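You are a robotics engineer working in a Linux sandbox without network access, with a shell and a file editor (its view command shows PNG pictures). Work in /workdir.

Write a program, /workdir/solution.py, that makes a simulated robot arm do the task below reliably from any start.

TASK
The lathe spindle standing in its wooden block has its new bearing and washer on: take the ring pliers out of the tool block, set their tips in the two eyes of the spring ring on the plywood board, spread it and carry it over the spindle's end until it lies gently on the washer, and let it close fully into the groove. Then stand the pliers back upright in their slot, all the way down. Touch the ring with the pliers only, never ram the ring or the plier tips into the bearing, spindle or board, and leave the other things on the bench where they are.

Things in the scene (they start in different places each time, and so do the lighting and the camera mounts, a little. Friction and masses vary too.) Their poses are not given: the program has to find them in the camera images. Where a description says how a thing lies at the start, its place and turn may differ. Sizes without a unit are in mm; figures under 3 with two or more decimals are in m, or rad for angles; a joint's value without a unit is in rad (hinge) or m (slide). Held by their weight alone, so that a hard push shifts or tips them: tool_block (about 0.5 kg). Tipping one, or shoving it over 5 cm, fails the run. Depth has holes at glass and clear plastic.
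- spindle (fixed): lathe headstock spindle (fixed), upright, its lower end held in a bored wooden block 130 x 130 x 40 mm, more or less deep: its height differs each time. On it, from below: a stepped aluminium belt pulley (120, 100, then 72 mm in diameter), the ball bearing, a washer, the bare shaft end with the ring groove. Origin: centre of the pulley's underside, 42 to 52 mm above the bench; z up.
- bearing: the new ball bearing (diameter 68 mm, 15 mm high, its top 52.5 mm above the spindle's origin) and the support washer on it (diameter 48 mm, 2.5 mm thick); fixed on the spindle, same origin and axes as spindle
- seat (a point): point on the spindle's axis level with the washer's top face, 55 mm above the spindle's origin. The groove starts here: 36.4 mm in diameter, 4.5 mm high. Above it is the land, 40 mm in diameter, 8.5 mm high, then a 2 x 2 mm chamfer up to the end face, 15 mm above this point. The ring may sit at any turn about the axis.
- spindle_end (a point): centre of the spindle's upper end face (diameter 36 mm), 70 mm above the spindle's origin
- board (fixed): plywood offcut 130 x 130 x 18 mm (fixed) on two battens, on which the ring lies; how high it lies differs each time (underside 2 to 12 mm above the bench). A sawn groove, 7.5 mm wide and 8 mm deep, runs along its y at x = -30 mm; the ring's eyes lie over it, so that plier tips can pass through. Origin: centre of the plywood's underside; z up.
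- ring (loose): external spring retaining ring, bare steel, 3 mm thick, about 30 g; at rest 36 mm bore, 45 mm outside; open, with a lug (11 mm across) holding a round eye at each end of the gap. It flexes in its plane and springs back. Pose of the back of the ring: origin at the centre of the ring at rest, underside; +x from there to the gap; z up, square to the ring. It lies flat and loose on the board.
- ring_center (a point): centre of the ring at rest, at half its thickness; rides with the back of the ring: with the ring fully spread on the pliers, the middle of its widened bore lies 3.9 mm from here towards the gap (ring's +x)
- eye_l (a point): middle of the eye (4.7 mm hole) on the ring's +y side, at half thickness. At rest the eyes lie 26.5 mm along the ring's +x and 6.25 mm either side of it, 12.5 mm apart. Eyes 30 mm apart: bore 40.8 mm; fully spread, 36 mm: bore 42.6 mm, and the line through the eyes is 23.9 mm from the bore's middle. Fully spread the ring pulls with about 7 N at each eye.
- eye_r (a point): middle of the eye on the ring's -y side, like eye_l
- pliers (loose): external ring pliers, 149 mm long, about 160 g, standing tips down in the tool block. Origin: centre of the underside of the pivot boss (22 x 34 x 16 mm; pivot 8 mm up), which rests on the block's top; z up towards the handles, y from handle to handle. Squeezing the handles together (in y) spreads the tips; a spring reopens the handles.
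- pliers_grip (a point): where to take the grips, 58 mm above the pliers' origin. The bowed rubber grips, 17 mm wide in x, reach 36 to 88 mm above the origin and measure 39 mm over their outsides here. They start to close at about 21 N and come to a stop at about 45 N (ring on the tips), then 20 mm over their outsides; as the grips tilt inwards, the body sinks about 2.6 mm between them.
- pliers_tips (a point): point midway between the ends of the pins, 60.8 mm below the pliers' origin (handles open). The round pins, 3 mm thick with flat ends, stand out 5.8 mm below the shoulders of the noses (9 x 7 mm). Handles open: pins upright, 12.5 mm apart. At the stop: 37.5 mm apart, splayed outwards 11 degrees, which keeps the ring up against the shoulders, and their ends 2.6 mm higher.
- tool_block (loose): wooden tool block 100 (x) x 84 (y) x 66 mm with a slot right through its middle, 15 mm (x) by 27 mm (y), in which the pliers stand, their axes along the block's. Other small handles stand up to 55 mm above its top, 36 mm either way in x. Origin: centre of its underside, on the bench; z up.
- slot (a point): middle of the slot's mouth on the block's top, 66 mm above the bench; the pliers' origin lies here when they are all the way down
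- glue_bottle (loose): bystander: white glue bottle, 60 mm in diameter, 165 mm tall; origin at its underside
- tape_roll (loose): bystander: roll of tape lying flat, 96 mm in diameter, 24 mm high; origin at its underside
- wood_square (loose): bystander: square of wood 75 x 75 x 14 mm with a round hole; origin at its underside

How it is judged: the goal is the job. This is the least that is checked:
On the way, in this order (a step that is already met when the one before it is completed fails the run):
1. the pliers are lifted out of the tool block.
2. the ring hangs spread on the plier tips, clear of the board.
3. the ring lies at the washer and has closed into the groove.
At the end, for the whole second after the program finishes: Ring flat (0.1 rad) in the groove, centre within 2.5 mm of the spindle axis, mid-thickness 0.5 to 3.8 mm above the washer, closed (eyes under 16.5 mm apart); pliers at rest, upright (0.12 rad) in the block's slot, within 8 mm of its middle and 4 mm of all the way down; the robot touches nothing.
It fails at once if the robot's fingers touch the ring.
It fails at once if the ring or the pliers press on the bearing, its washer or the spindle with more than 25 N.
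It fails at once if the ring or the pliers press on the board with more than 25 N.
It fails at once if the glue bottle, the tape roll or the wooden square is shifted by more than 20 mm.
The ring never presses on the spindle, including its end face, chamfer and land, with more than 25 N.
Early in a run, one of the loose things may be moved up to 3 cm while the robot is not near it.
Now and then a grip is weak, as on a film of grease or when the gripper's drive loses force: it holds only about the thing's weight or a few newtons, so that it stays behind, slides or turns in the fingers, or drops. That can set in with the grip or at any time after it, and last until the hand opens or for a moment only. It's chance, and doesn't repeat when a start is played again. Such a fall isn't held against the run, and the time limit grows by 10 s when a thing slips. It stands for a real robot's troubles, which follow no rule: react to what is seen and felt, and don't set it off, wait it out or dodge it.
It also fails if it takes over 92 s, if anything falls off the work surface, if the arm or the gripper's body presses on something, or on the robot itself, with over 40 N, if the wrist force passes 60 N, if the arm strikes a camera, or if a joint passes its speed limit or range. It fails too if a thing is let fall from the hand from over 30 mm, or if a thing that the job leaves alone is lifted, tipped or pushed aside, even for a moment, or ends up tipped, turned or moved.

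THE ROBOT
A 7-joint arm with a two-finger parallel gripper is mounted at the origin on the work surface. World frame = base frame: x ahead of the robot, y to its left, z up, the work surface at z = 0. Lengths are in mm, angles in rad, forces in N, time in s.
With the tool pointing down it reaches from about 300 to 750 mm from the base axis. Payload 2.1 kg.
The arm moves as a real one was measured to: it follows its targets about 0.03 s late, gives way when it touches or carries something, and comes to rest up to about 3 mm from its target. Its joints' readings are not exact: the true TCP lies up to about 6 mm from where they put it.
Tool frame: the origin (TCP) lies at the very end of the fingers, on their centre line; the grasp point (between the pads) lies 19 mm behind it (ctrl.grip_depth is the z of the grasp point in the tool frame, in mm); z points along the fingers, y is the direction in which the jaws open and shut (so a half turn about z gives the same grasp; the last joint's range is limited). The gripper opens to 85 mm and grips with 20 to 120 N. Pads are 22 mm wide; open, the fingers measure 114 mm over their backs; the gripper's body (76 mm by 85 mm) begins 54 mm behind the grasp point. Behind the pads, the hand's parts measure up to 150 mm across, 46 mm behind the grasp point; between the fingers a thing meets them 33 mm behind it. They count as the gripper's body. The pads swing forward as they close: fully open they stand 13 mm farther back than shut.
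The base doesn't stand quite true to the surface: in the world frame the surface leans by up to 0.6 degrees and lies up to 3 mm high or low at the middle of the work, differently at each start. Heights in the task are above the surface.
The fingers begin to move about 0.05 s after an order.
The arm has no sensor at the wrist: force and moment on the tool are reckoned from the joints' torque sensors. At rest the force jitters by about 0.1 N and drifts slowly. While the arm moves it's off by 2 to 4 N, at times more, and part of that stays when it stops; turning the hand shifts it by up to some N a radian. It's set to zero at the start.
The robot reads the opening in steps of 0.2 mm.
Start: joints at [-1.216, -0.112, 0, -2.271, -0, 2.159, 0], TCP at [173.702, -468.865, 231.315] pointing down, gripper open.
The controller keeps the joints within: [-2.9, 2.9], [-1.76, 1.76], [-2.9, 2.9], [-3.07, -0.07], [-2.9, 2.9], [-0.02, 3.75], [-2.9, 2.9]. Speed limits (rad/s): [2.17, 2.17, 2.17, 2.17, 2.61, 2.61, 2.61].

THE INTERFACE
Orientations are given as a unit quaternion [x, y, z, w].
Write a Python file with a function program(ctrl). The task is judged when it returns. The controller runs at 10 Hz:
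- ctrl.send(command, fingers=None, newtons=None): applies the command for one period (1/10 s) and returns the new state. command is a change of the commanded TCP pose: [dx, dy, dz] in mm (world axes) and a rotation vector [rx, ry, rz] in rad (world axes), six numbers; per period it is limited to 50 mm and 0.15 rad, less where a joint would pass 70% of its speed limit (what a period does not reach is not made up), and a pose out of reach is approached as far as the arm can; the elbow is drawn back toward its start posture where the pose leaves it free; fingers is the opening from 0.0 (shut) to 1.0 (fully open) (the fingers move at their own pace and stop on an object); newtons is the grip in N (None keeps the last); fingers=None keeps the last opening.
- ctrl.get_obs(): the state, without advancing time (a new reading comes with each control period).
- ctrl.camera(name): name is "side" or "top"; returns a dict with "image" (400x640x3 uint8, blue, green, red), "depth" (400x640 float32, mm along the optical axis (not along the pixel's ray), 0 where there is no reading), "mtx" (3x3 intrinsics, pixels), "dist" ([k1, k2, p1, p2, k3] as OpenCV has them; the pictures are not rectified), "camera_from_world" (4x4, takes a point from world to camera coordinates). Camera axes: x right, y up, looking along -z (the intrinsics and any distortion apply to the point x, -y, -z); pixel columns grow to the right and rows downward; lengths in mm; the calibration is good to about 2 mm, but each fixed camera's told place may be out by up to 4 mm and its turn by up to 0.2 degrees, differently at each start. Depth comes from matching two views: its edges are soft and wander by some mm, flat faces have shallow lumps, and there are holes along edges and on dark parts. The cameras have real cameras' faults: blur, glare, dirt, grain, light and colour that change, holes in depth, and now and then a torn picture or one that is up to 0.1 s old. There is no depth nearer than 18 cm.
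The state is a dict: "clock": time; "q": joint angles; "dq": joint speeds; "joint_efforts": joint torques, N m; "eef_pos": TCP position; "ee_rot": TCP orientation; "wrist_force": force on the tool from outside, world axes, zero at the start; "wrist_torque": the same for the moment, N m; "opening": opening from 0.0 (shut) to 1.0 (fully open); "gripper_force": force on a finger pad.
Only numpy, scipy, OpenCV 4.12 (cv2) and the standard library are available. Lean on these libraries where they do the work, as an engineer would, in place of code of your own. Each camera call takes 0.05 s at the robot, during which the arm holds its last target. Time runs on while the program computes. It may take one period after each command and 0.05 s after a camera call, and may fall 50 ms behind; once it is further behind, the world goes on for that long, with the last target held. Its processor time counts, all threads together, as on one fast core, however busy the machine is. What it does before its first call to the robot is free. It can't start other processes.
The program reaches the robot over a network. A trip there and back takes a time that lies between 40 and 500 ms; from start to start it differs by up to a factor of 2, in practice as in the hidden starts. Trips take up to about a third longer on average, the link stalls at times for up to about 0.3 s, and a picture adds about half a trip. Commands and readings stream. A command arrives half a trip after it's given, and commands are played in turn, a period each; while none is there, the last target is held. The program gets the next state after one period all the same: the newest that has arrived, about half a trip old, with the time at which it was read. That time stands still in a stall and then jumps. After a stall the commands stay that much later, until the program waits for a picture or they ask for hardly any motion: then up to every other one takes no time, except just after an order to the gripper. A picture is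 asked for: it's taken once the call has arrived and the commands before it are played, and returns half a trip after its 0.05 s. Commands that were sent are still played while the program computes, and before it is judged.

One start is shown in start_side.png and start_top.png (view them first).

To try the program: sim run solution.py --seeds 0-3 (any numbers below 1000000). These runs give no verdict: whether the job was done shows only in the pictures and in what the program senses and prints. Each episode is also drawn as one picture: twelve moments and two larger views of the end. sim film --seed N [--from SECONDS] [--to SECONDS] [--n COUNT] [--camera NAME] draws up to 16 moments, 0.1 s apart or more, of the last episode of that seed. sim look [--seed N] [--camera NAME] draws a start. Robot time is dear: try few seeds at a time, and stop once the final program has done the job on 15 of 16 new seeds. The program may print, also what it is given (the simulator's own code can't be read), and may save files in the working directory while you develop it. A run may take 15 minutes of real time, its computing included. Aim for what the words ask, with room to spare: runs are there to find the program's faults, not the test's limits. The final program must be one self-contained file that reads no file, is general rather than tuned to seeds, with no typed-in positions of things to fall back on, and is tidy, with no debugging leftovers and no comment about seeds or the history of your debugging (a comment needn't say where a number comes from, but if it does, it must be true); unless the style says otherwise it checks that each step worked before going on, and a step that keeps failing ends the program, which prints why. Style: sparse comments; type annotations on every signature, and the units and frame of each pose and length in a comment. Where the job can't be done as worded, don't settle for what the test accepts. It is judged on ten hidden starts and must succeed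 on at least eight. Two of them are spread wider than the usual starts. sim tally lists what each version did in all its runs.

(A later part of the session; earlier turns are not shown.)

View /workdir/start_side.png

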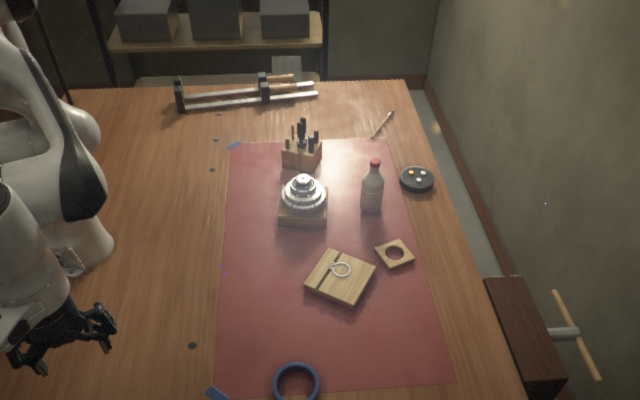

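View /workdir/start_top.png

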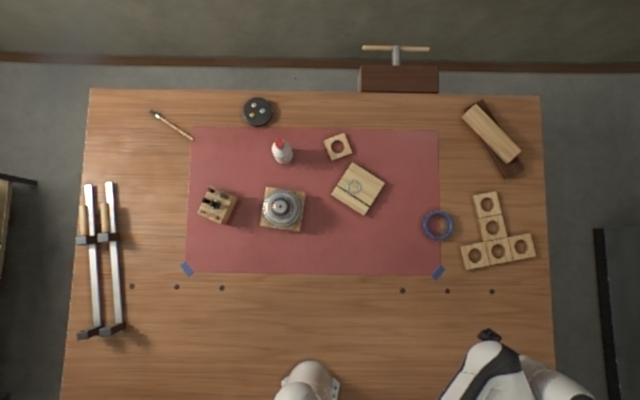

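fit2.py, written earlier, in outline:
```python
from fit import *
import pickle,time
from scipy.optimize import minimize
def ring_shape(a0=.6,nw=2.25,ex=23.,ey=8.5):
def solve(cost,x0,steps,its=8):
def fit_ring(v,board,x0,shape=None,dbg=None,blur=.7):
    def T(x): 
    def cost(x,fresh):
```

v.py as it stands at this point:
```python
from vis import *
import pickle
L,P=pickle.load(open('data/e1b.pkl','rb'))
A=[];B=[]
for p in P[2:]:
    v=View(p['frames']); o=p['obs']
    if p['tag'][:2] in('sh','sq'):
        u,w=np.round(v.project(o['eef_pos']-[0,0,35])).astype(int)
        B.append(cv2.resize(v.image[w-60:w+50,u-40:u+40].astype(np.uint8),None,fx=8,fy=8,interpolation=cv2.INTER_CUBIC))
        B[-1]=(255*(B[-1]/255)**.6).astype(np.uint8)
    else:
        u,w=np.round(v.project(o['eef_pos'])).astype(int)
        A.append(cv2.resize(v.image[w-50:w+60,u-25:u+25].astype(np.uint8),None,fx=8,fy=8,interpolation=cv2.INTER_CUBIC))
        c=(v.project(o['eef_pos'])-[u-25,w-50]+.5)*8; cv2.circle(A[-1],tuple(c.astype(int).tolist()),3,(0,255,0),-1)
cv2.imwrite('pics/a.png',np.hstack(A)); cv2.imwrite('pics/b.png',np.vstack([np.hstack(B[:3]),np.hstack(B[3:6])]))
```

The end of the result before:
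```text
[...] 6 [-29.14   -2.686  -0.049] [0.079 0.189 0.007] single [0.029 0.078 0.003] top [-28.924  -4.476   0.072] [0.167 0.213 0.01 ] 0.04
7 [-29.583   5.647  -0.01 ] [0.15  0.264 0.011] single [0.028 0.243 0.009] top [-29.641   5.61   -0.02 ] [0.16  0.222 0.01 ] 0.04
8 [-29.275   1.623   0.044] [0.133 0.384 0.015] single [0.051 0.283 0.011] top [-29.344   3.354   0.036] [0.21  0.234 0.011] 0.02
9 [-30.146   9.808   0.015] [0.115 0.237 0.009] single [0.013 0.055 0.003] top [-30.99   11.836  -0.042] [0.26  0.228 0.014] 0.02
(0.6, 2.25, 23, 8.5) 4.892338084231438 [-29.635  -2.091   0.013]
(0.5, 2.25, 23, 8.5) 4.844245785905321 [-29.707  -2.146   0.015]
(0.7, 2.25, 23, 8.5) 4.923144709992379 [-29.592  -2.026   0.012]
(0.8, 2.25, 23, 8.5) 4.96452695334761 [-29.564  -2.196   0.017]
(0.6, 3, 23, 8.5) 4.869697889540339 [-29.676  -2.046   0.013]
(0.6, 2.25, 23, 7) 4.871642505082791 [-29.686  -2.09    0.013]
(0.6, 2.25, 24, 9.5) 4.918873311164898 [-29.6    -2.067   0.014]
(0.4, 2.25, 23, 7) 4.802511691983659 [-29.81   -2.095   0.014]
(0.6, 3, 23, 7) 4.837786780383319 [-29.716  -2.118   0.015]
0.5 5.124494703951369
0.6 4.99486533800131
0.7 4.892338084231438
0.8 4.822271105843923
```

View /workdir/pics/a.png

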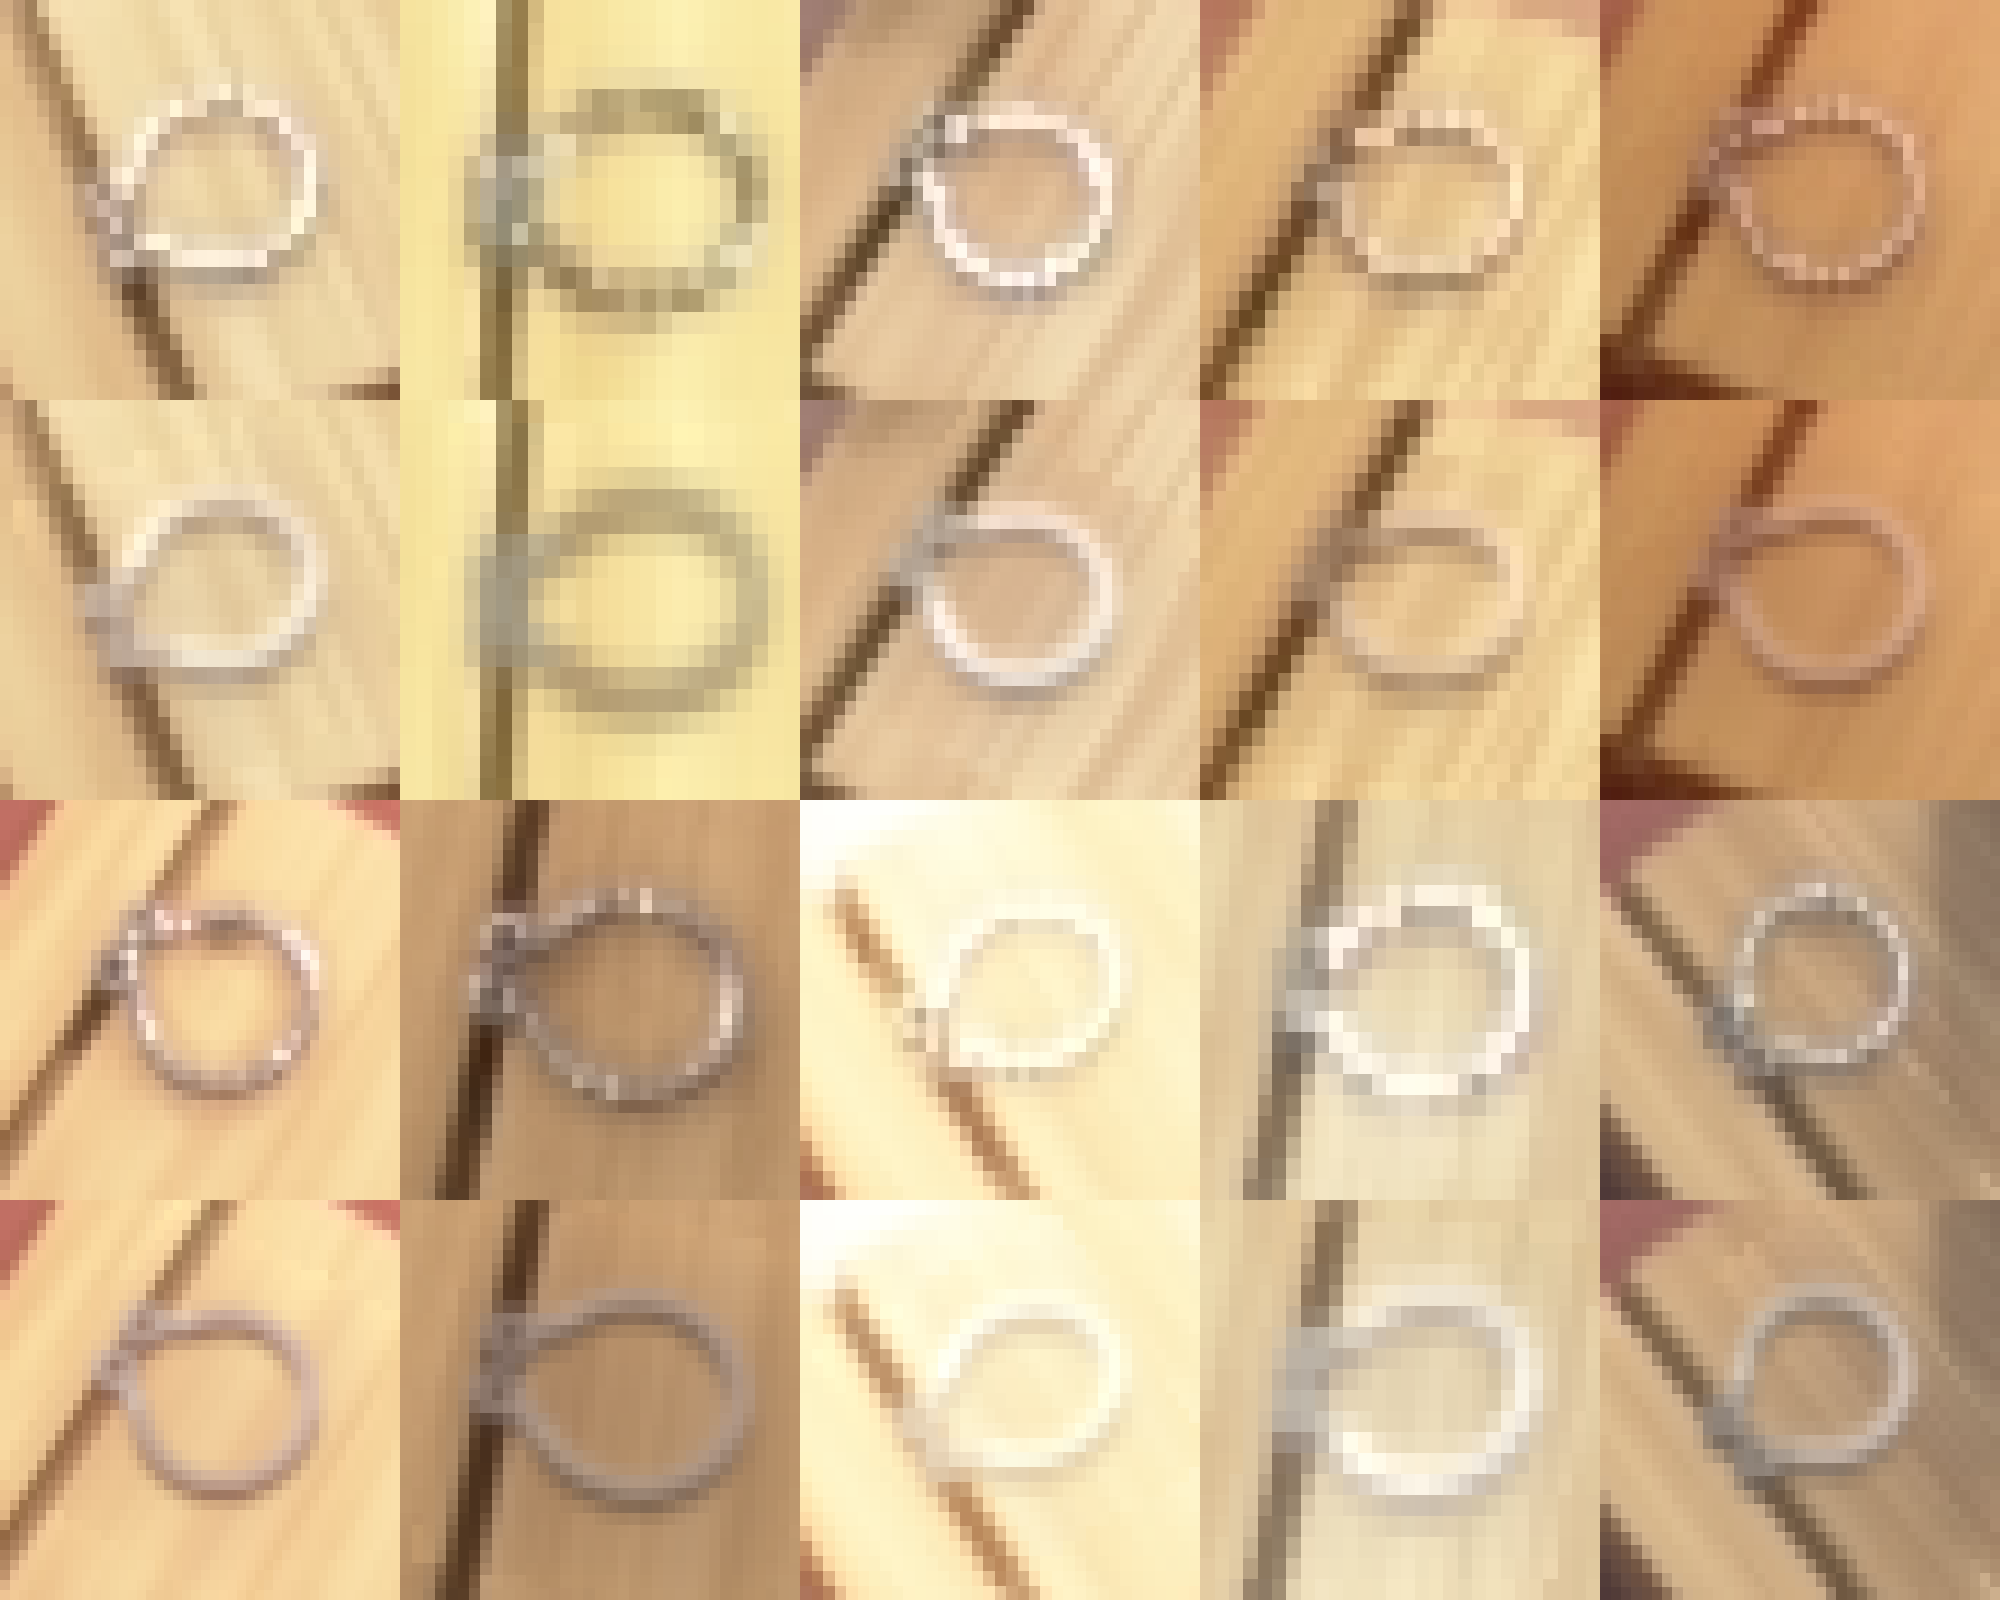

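```bash
cd /workdir; cat > fit3.py <<'E'
from fit2 import *
def box(x,y0,y1,z0,z1): return np.array([[a,b,c] for a in(-x,x) for b in(y0,y1) for c in(z0,z1)],float)
def rx(p,a):
    c,s=np.cos(a),np.sin(a); q=p-[0,0,8]; return np.c_[q[:,0],c*q[:,1]-s*q[:,2],s*q[:,1]+c*q[:,2]]+[0,0,8]
DIM=np.array([5.5,2.5,11,-20,7,13.5,4.5,7.,11,6.])
def pliers_shape(a,d=DIM):
    k=np.linspace(0,2*np.pi,12,endpoint=False)
    pin=lift(np.c_[1.5*np.cos(k),6.25+1.5*np.sin(k)],-55,-60.8)
    nose=[rx(p,a) for p in(box(d[0],d[1],d[2],d[3],1),box(4.5,2.75,9.75,-55,-10),pin)]
    shank=[rx(np.r_[box(d[6],d[7]-d[9]/2,d[7]+d[9]/2,14,14),box(d[6],d[8]-d[9]/2,d[8]+d[9]/2,38,38)],a)]
    riv=np.array([[x,d[4]*np.cos(t),8+d[4]*np.sin(t)] for x in(-d[5],d[5]) for t in k])
    m=[1,-1,1]
    return nose+[p*m for p in nose],[box(11,-17,17,0,16)],[riv],shank+[p*m for p in shank],[box(11,-17,17,16,16)]
def move_about(t,x,pivot):
    m=np.eye(4); m[:3,:3]=Rotation.from_rotvec(x[3:6]).as_matrix(); m[:3,3]=pivot+x[:3]-m[:3,:3]@pivot; return t@m
def fit_sil(v,bg,model,x0,steps,roi,dbg=None,blur=.55,its=10,prior=None):
    P=Patch(v,np.concatenate([np.concatenate(g) for g in model(x0)]),7); I=P.image.reshape(-1,3); B=P.cut(bg.image)
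    st={}
    def cost(x,fresh):
        g=model(x); al=[P.cover(sum(g[:i+1],[]),blur).ravel() for i in range(len(g)-1)]; top=P.cover(g[-1],blur).ravel(); a=al[-1]
        if fresh:
            out=((a<.03)&roi(P.uv)).reshape(P.shape).astype(np.float32)[...,None]
            gain=cv2.GaussianBlur(out*P.image,(0,0),2)/(cv2.GaussianBlur(out*B,(0,0),2)+1e-9)
            st['B']=(B*gain).reshape(-1,3); st['w']=((a>.01)&roi(P.uv))/np.sqrt(1+2*a*a); st['w0']=st['w']
        A=np.stack([al[0],al[0]*(P.uv[:,1]-P.uv[:,1].mean())/20,*np.diff(al,axis=0),top],1); y=I-st['B']*(1-a)[:,None]
        for k in range(2 if fresh else 1):
            w=st['w'][:,None]; co=np.linalg.solve((A*w).T@(A*w)+1e-3*np.eye(A.shape[1]),(A*w).T@(y*w)); r=(y-A@co)@[.114,.587,.299]
            if fresh: sc=1.5*np.median(np.abs(r*st['w0'])[st['w0']>0])+1; st['w']=st['w0']/np.sqrt(1+(r*st['w0']/sc/2)**2); st['sc']=sc
        if dbg is not None and fresh: dbg[:]=[P.image,(I-(y-A@co)*(st['w0']>0)[:,None]).reshape(P.image.shape),np.repeat(128+3*r*(st['w0']>0),3).reshape(P.image.shape)]
        return r*st['w']/st['sc']
    return cost
if __name__=='__main__':
    np.set_printoptions(precision=3,suppress=True,linewidth=200)
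    L,PP=pickle.load(open('data/e1b.pkl','rb')); bg=View(PP[0]['frames'])
    C=[];D=[];X=[]
    for p,a0 in zip(PP[6:],(0,0,0,0,.05,.11,.16)):
        v=View(p['frames']); o=p['obs']; T=np.eye(4); T[:3,:3]=(Rotation.from_quat(o['ee_rot'])*Rotation.from_euler('x',np.pi)).as_matrix(); T[:3,3]=o['eef_pos']; T=T@pose(0,0,-39,0)
        def model(x,T=T):
            t=move_about(T,x[:6],np.array([0,0,-60.8])); return [[apply(t,q) for q in g] for g in pliers_shape(x[6],x[7:])]
        vt=v.project(apply(T,[0,0,20]))[1]
        d=[];D.append(d); x=np.r_[np.zeros(6),a0,DIM]
        c=fit_sil(v,bg,model,x,None,lambda uv,vt=vt:uv[:,1]>vt,d); C.append(c)
        sc=np.array([.3,.3,.3,.01,.01,.02,.005])
        pr=np.array([6,6,6,.05,.05,.03,.02 if a0 else .001]); x00=x[:7].copy()
        y,r,J=solve(lambda y,f:np.r_[c(np.r_[y,DIM],f),(y-x00)/pr],x[:7],sc,25); X.append((y,x00,pr)); print(p['tag'],y)
    dim=DIM.copy()
    for it in range(4):
        dim,r,J=solve(lambda d,f:np.concatenate([c(np.r_[y[0],d],f) for c,y in zip(C[1:],X[1:])]),dim,[.25,.25,.25,1.5,.25,.25,.25,.25,.25,.25],6); print(dim,r@r)
        X=[(solve(lambda y,f:np.r_[c(np.r_[y,dim],f),(y-x00)/pr],y0,sc,8)[0],x00,pr) for c,(y0,x00,pr) in zip(C,X)]
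    for x in X: print(x[0])
    cv2.imwrite('pics/a.png',np.vstack([np.hstack([cv2.resize(d[k].clip(0,255).astype(np.uint8),(280,480),interpolation=cv2.INTER_NEAREST) for d in D]) for k in range(3)]))
E
export OMP_NUM_THREADS=1 OPENBLAS_NUM_THREADS=1; time python3 fit3.py
```

View /workdir/pics/a.png

```text
lifted [-3.077 -2.456  0.552 -0.059  0.013  0.136 -0.001]
show0.0 [ 2.469 -5.729  2.734 -0.046  0.007  0.087 -0.   ]
show0.8 [-21.721  10.604 -25.004  -0.071  -0.022   0.118  -0.001]
show1.6 [-4.421 -3.289 -1.958 -0.048  0.008  0.106  0.   ]
sq24 [-7.064 -4.249 -5.765 -0.051 -0.006  0.107  0.042]
sq30 [-3.077 -3.534 -3.725 -0.054 -0.008  0.108  0.101]
sq36 [-4.522 -4.274 -6.417 -0.057 -0.025  0.087  0.152]
[  5.481   2.505  11.005 -20.041   7.016  13.531   6.035   6.266  10.693   5.229] 4595.920109568322
[  5.371   2.539  11.039 -20.291   7.208  13.676   3.634   8.716  12.666   5.034] 4631.075308358052
[  5.229   2.594  11.09  -20.635   7.937  13.749   4.382  12.127  12.326   2.166] 4616.627995371355
[  5.064   2.678  11.136 -20.912   9.257  13.622   4.196  10.391  14.598   4.548] 4652.4572457015975
[-3.944 -0.886 -1.594 -0.058  0.013  0.135 -0.   ]
[ 3.501 -9.861  7.348 -0.036  0.009  0.093 -0.   ]
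[-32.655  17.128 -37.76   -0.081  -0.046   0.056   0.001]
[-4.172 -3.247 -1.71  -0.048  0.002  0.103 -0.   ]
[-9.69  -4.832 -8.415 -0.05  -0.014  0.093  0.043]
[-7.134 -4.407 -7.58  -0.052 -0.014  0.098  0.102]
[-10.799  -5.632 -12.577  -0.056  -0.024   0.07    0.155]

real	0m17.918s
user	0m17.320s
sys	0m0.204s
```

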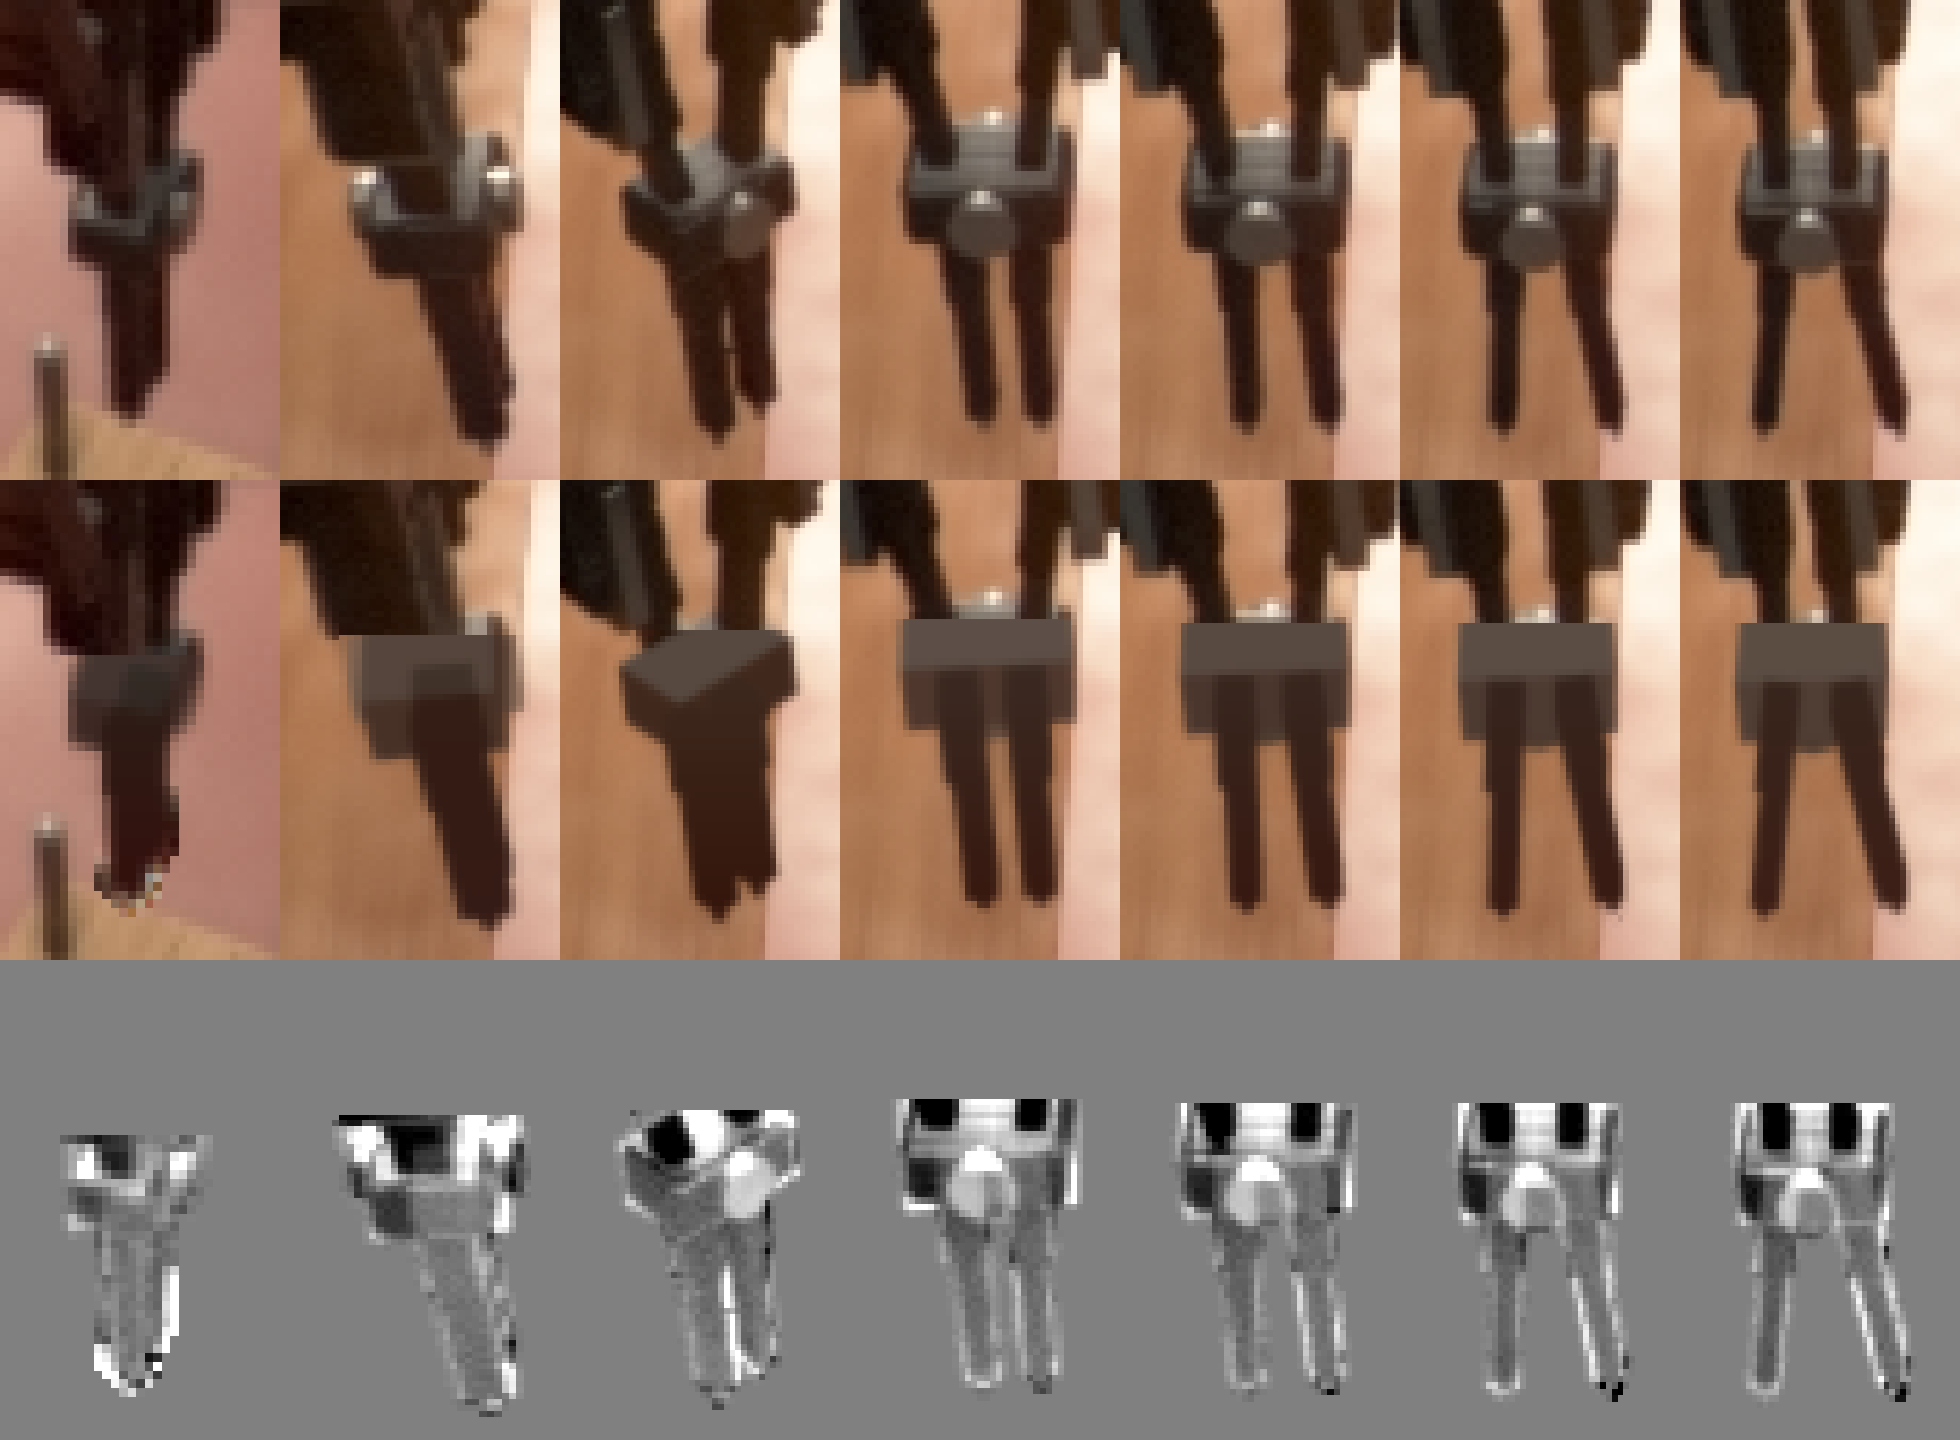

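```bash
cd /workdir; cat > fit4.py <<'E'
from fit3 import *
np.set_printoptions(precision=3,suppress=True,linewidth=200)
L,PP=pickle.load(open('data/e1b.pkl','rb'))
def rbox(x,y0,y1,z0,z1,c):
    return np.concatenate([box(x,y0+c,y1-c,z0+c,z1-c),box(x-c,y0,y1,z0+c,z1-c),box(x-c,y0+c,y1-c,z0,z1)])
def shape(a,d):
    k=np.linspace(0,2*np.pi,12,endpoint=False)
    pin=lift(np.c_[1.5*np.cos(k),6.25+1.5*np.sin(k)],-55,-60.8)
    nose=[rx(p,a) for p in(rbox(d[0],d[1],d[2],d[3],1,d[6]),rbox(4.5,2.75,9.75,-55,-10,d[6]),pin)]
    riv=np.array([[x,d[4]*np.cos(t),8+d[4]*np.sin(t)] for x in(-d[5],d[5]) for t in k])
    return [rbox(11,-17,17,0,16,d[7])],[riv],nose+[p*[1,-1,1] for p in nose],[box(11-d[7],-17+d[7],17-d[7],16,16)]
for gam,blur in ((1,.55),(2.2,.55),(2.2,.45),(2.2,.65),(1,.45)):
    def V(f):
        v=View(f); v.image=255*(v.image/255)**gam; return v
    bg=V(PP[0]['frames']); C=[];D=[]
    x=np.r_[0,-4,0,-.05,0,.1, .043,.102,.155, 0,0,0, 5.5,2.5,11,-20,7,13.5,.5,1.5]
    st=np.r_[.3,.3,.3,.01,.01,.02,.005,.005,.005,.3,.3,.3,.25,.25,.25,1.5,.25,.25,.3,.3]
    for i,p in enumerate(PP[7:]):
        v=V(p['frames']); o=p['obs']; T=np.eye(4); T[:3,:3]=(Rotation.from_quat(o['ee_rot'])*Rotation.from_euler('x',np.pi)).as_matrix(); T[:3,3]=o['eef_pos']; T=T@pose(0,0,-39,0)
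        def model(x,T=T,i=i):
            a=0 if i<3 else x[3+i]
            t=pose(*x[9:12],0)@move_about(T@pose(0,0,-a*25,0),x[:6],np.array([0,0,-60.8])); return [[apply(t,q) for q in g] for g in shape(a,x[12:])]
        vt=v.project(apply(T,[0,0,5]))[1]; d=[]; D.append(d)
        C.append(fit_sil(v,bg,model,x,None,lambda uv,vt=vt:uv[:,1]>vt,d,blur))
    pr=np.r_[8,8,2,1,1,1,1,1,1,3,3,3,1,1,1,5,1,1,1,1]; x0=x.copy()
    x,r,J=solve(lambda y,f:np.concatenate([c(y,f) for c in C]+[(y-x0)/pr*3]),x,st,25)
    print(gam,blur,x,np.mean([np.abs(d[2]-128).mean() for d in D]))
    cv2.imwrite('pics/a%s_%s.png'%(gam,blur),np.vstack([np.hstack([cv2.resize(d[k].clip(0,255).astype(np.uint8),(280,480),interpolation=cv2.INTER_NEAREST) for d in D]) for k in range(3)]))
E
export OMP_NUM_THREADS=1 OPENBLAS_NUM_THREADS=1; time python3 fit4.py
```

View /workdir/pics/a2.2_0.55.png

```text
1 0.55 [ -0.122  -5.236  -0.418  -0.05    0.003   0.051   0.043   0.104   0.154   1.422   5.659  -4.42    5.199   2.714  11.104 -21.79    7.622  13.738   1.521   2.46 ] 7.075522325243419
2.2 0.55 [ -0.22   -5.341  -0.829  -0.048   0.003   0.027   0.043   0.105   0.153   1.91    4.073  -2.795   5.024   2.598  11.222 -21.779   7.427  13.932   1.063   2.306] 3.013284081402766
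2.2 0.45 [ -0.173  -5.275   0.434  -0.049   0.003   0.031   0.043   0.104   0.152   2.391   1.382  -1.314   5.023   2.506  11.227 -21.766   7.684  13.837   1.062   2.218] 3.4169659751604513
2.2 0.65 [ -0.209  -5.303  -4.243  -0.048   0.002   0.026   0.044   0.107   0.155   1.474   6.156  -1.491   5.018   2.656  11.216 -21.65    7.229  13.94    1.097   2.327] 3.136673518992243
1 0.45 [ -0.192  -5.238  -1.171  -0.051   0.004   0.052   0.042   0.103   0.152   2.103   2.367  -0.348   5.184   2.651  11.098 -21.8     7.802  13.638   1.51    2.373] 7.643630863365149

real	0m37.803s
user	0m36.981s
sys	0m0.107s
```

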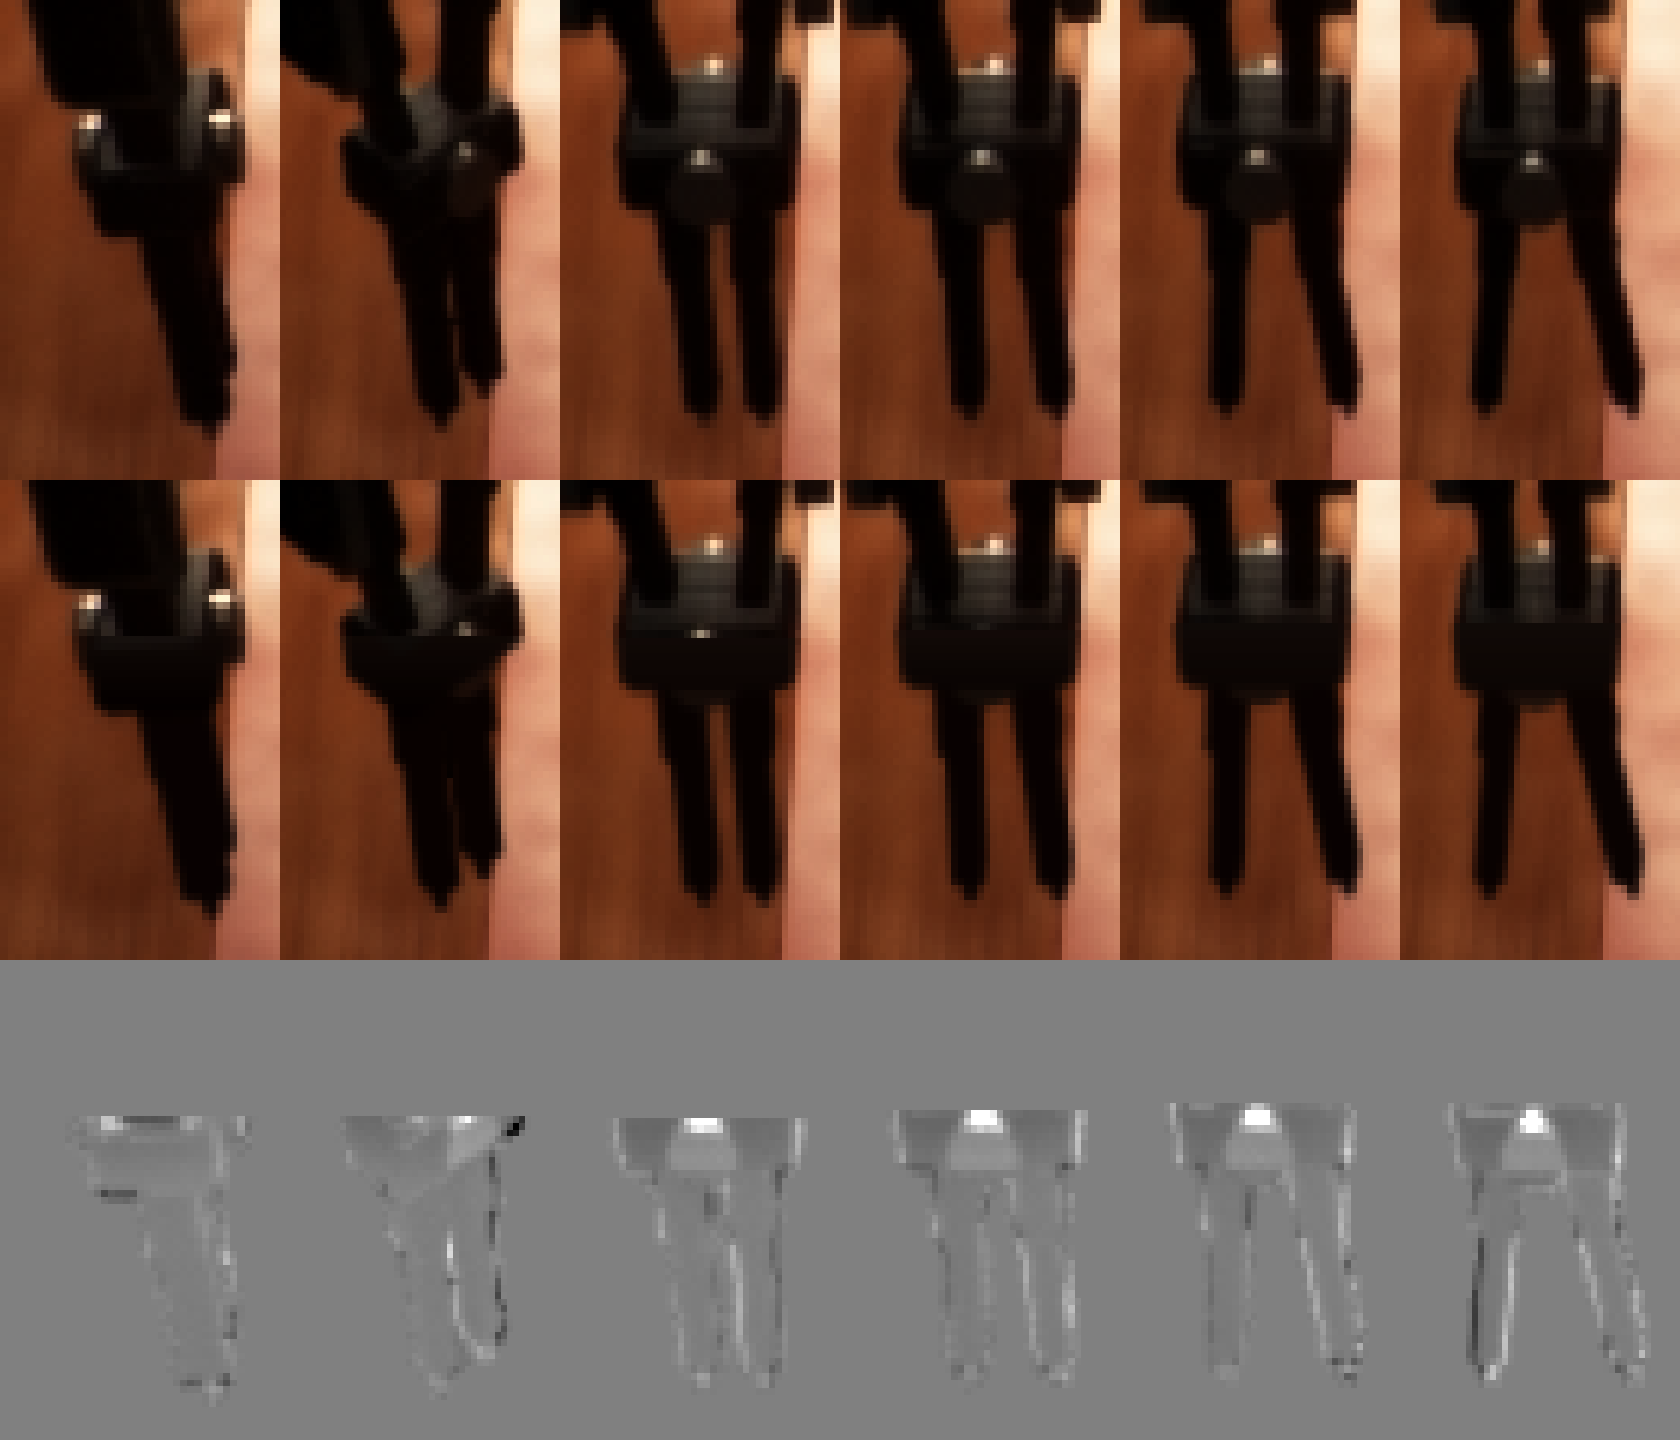

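```bash
cd /workdir; cat > fit5.py <<'E'
from fit3 import *
np.set_printoptions(precision=2,suppress=True,linewidth=200)
def layers(s,groups,blur):
    c=np.zeros((s.shape[0]*SUB,s.shape[1]*SUB),np.uint8); out=[np.zeros(len(s.uv))]
    for g in groups:
        for p in g:
            q=np.round(((s.v.project(p)-s.lo+.5)*SUB-.5)*16).astype(np.int32)
            cv2.fillConvexPoly(c,cv2.convexHull(q),255,cv2.LINE_8,4)
        out.append(cv2.GaussianBlur(cv2.resize(c,s.shape[::-1],interpolation=cv2.INTER_AREA).astype(np.float32)/255,(0,0),blur).ravel())
    return np.diff(out,axis=0).T
K=np.linspace(0,2*np.pi,32,endpoint=False); U=np.c_[np.cos(K),np.sin(K)]
def cyl(r,*z): return lift(U*r,*z)
def shape(d): return [[cyl(d[0],0)],[cyl(18,0)],[np.r_[cyl(18,0),cyl(20,-2)]],[cyl(20,-2,-10.5)],[cyl(18.2,-10.5,-15)],[cyl(24,-15)],[cyl(24,-15,-17.5)],[cyl(d[1],-17.5)],[cyl(34,-17.5)],[cyl(34,-17.5,-32.5)]]
def cost_sp(v,c,bg=None,dbg=None,nodot=False,gam=1.):
    P=Patch(v,c+cyl(36,2,-28),1); I=255*(P.image.reshape(-1,3)@[.114,.587,.299]/255)**gam; st={}
    u=(P.uv-v.project(c))/np.ptp(P.uv[:,0])*2
    def cost(x,fresh):
        L=layers(P,[[q+c+[x[0],x[1],0] for q in g] for g in shape(x[2:])[nodot:]],.55); a=L.sum(1)
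        A=np.c_[L,1-a,(1-a)[:,None]*u,L[:,1-nodot:]*u[:,:1],L[:,2-nodot:]*u[:,:1]**2,L[:,2-nodot:]*u[:,:1]**3]
        if fresh: st['w']=st['w0']=(a>.8)*1.
        for k in range(2 if fresh else 1):
            w=st['w']; Aw=A*w[:,None]; co=np.linalg.solve(Aw.T@Aw+1e-3*np.eye(A.shape[1]),Aw.T@(I*w)); r=I-A@co
            if fresh: st['sc']=1.5*np.median(np.abs(r[w>0]))+1; st['w']=st['w0']/np.sqrt(1+(r/st['sc']/2)**2)
        if dbg is not None and fresh: dbg[:]=[I.reshape(P.shape),(I-r*st['w0']).reshape(P.shape)]
        st['co']=co
        return r*st['w']/st['sc']
    return cost,st
def dot(v,c):
    uv=v.project(c); i,j=np.round(uv).astype(int); g=v.image[j-2:j+3,i-2:i+3].mean(2); yy,xx=np.mgrid[-2:3,-2:3]
    r=least_squares(lambda p:(p[2]-p[3]*np.exp(-((xx-p[0])/p[4])**2/2-((yy-p[1])/p[5])**2/2)-g).ravel(),[0,0,g.max(),np.ptp(g),1,.8]).x
    return on_plane(v,r[:2]+[i,j],c[2])[0],r[3]
def sp_depth(p,c):
    q=p[np.hypot(*(p[:,:2]-c[:2]).T)<62]
    R=[0,15,22,32,38,48,52,62];Z=[0,-1,-12,-20,-38,-46,-54,-60]
    return least_squares(lambda x:np.interp(np.hypot(*(q[:,:2]-x[:2]).T),R,Z)+x[2]-q[:,2],c,loss='soft_l1',f_scale=3).x
if __name__=='__main__':
  out=[]
  for s in range(10):
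    fr=pickle.load(open('data/g%d.pkl'%s,'rb'))
    top=View([c for c in fr if c['name']=='top'][:3]); side=View([c for c in fr if c['name']=='side'][:3])
    p,plane,h,sp,bo,bl=coarse(top); ps=side.cloud(); pl2=bench_plane(ps)
    c=sp_depth(p,np.r_[sp[0],117]); q=p[np.hypot(*(p[:,:2]-c[:2]).T)<13]; ht=np.median(q[:,2])-plane@[*c[:2],1]
    c2=sp_depth(ps,c); q=ps[(np.hypot(*(ps[:,:2]-c2[:2]).T)<11)]; hs=np.median(q[:,2])-pl2@[*c2[:2],1]
    c2[2]=pl2@[*c2[:2],1]+ht
    d=[]; t=time.process_time(); co,st=cost_sp(side,c2,dbg=d)
    x,r,J=solve(lambda y,f:co(np.r_[y,3.8,30],f),[0,0],[.4,.4],15); t=time.process_time()-t
    e=c2+[*x,0]; dd,amp=dot(side,e)
    x4=solve(cost_sp(side,e)[0],[0,0,3.8,30],[.4,.4,.3,.4],10)[0]
    co2=cost_sp(side,e,nodot=True)[0]; xn=solve(lambda y,f:co2(np.r_[y,3.8,30],f),[0,0],[.4,.4],15)[0]
    co2=cost_sp(side,e,gam=2.2)[0]; xg=solve(lambda y,f:co2(np.r_[y,3.8,30],f),[0,0],[.4,.4],15)[0]
    print(s,c,c2,'h %.1f %.1f'%(ht,hs),'fit',x,'dot',(dd-e)[:2],round(amp),'free',x4,'nodot',xn,'lin',xg,round(t,2))
    out.append(np.vstack([cv2.resize(k.clip(0,255).astype(np.uint8),(400,400),interpolation=cv2.INTER_NEAREST) for k in d]))
  cv2.imwrite('pics/a.png',np.vstack([np.hstack(out[i:i+5]) for i in (0,5)]))
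E
export OMP_NUM_THREADS=1 OPENBLAS_NUM_THREADS=1; time python3 fit5.py
```

View /workdir/pics/a.png

```text
0 [547.39 347.69 121.69] [541.71 349.21 115.3 ] h 112.6 112.0 fit [-0.8  -0.31] dot [2.29 2.6 ] 22 free [ 0.3  -0.02  0.56 28.76] nodot [ 0.   -0.03] lin [0.05 0.65] 0.05
1 [609.15   0.23 118.93] [614.44  -7.12 116.56] h 116.5 113.7 fit [-0.28 -0.95] dot [-0.84  0.97] 85 free [ 0.17  0.35  4.62 31.17] nodot [-0.08 -0.1 ] lin [0.45 0.51] 0.05
2 [ 459.8  -353.23  121.64] [ 462.94 -347.65  114.7 ] h 119.4 119.5 fit [ 0.34 -2.8 ] dot [-0.05  0.18] 133159 free [ 0.01 -0.07  4.72 29.33] nodot [-0.02  0.02] lin [-0.23 -0.02] 0.08
3 [493.66  55.21 121.21] [494.54  56.88 114.28] h 122.1 120.3 fit [-1.11 -0.61] dot [-1.73 -1.09] 36 free [-0.35 -0.55  3.25 28.24] nodot [-0.    0.01] lin [0.13 0.19] 0.05
4 [ 643.46 -231.17  115.37] [ 639.98 -232.73  118.47] h 117.7 115.9 fit [ 0.13 -1.67] dot [ 0.16 -0.89] 172 free [-0.19 -0.56  4.57 29.01] nodot [-0.    0.08] lin [0.13 0.04] 0.05
5 [406.54 363.75 122.04] [402.94 363.46 125.6 ] h 120.4 118.4 fit [-0.74 -3.53] dot [-1.49  2.29] 41 free [ 0.06  0.21  4.38 29.86] nodot [0.05 0.06] lin [1.88 0.84] 0.07
6 [613.27 282.02 117.41] [619.41 284.91 113.73] h 110.6 110.2 fit [1.06 0.66] dot [0.41 1.87] 65 free [ 0.06 -0.38  4.28 27.22] nodot [ 0.05 -0.21] lin [0.04 0.51] 0.04
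7 [639.11 137.98 120.5 ] [635.8  137.38 122.56] h 117.9 117.6 fit [-1.17  0.33] dot [ 1.86 -0.82] 47 free [ 0.11 -0.65  2.52 28.93] nodot [-0.05  0.02] lin [-0.    0.07] 0.07
8 [ 486.7  -216.59  122.25] [ 486.38 -216.76  118.47] h 117.1 116.6 fit [-0.37 -1.6 ] dot [ 0.23 -0.82] 164 free [ 0.09 -0.39  4.08 29.02] nodot [-0.05  0.14] lin [-0.    0.12] 0.04
9 [533.25 260.15 116.27] [520.89 262.48 109.69] h 114.2 113.0 fit [0.91 3.56] dot [-1.24  0.07] 100 free [-0.1   0.1   4.51 30.61] nodot [0.11 0.02] lin [-0.17  0.4 ] 0.04

real	0m5.899s
user	0m4.367s
sys	0m0.400s
```

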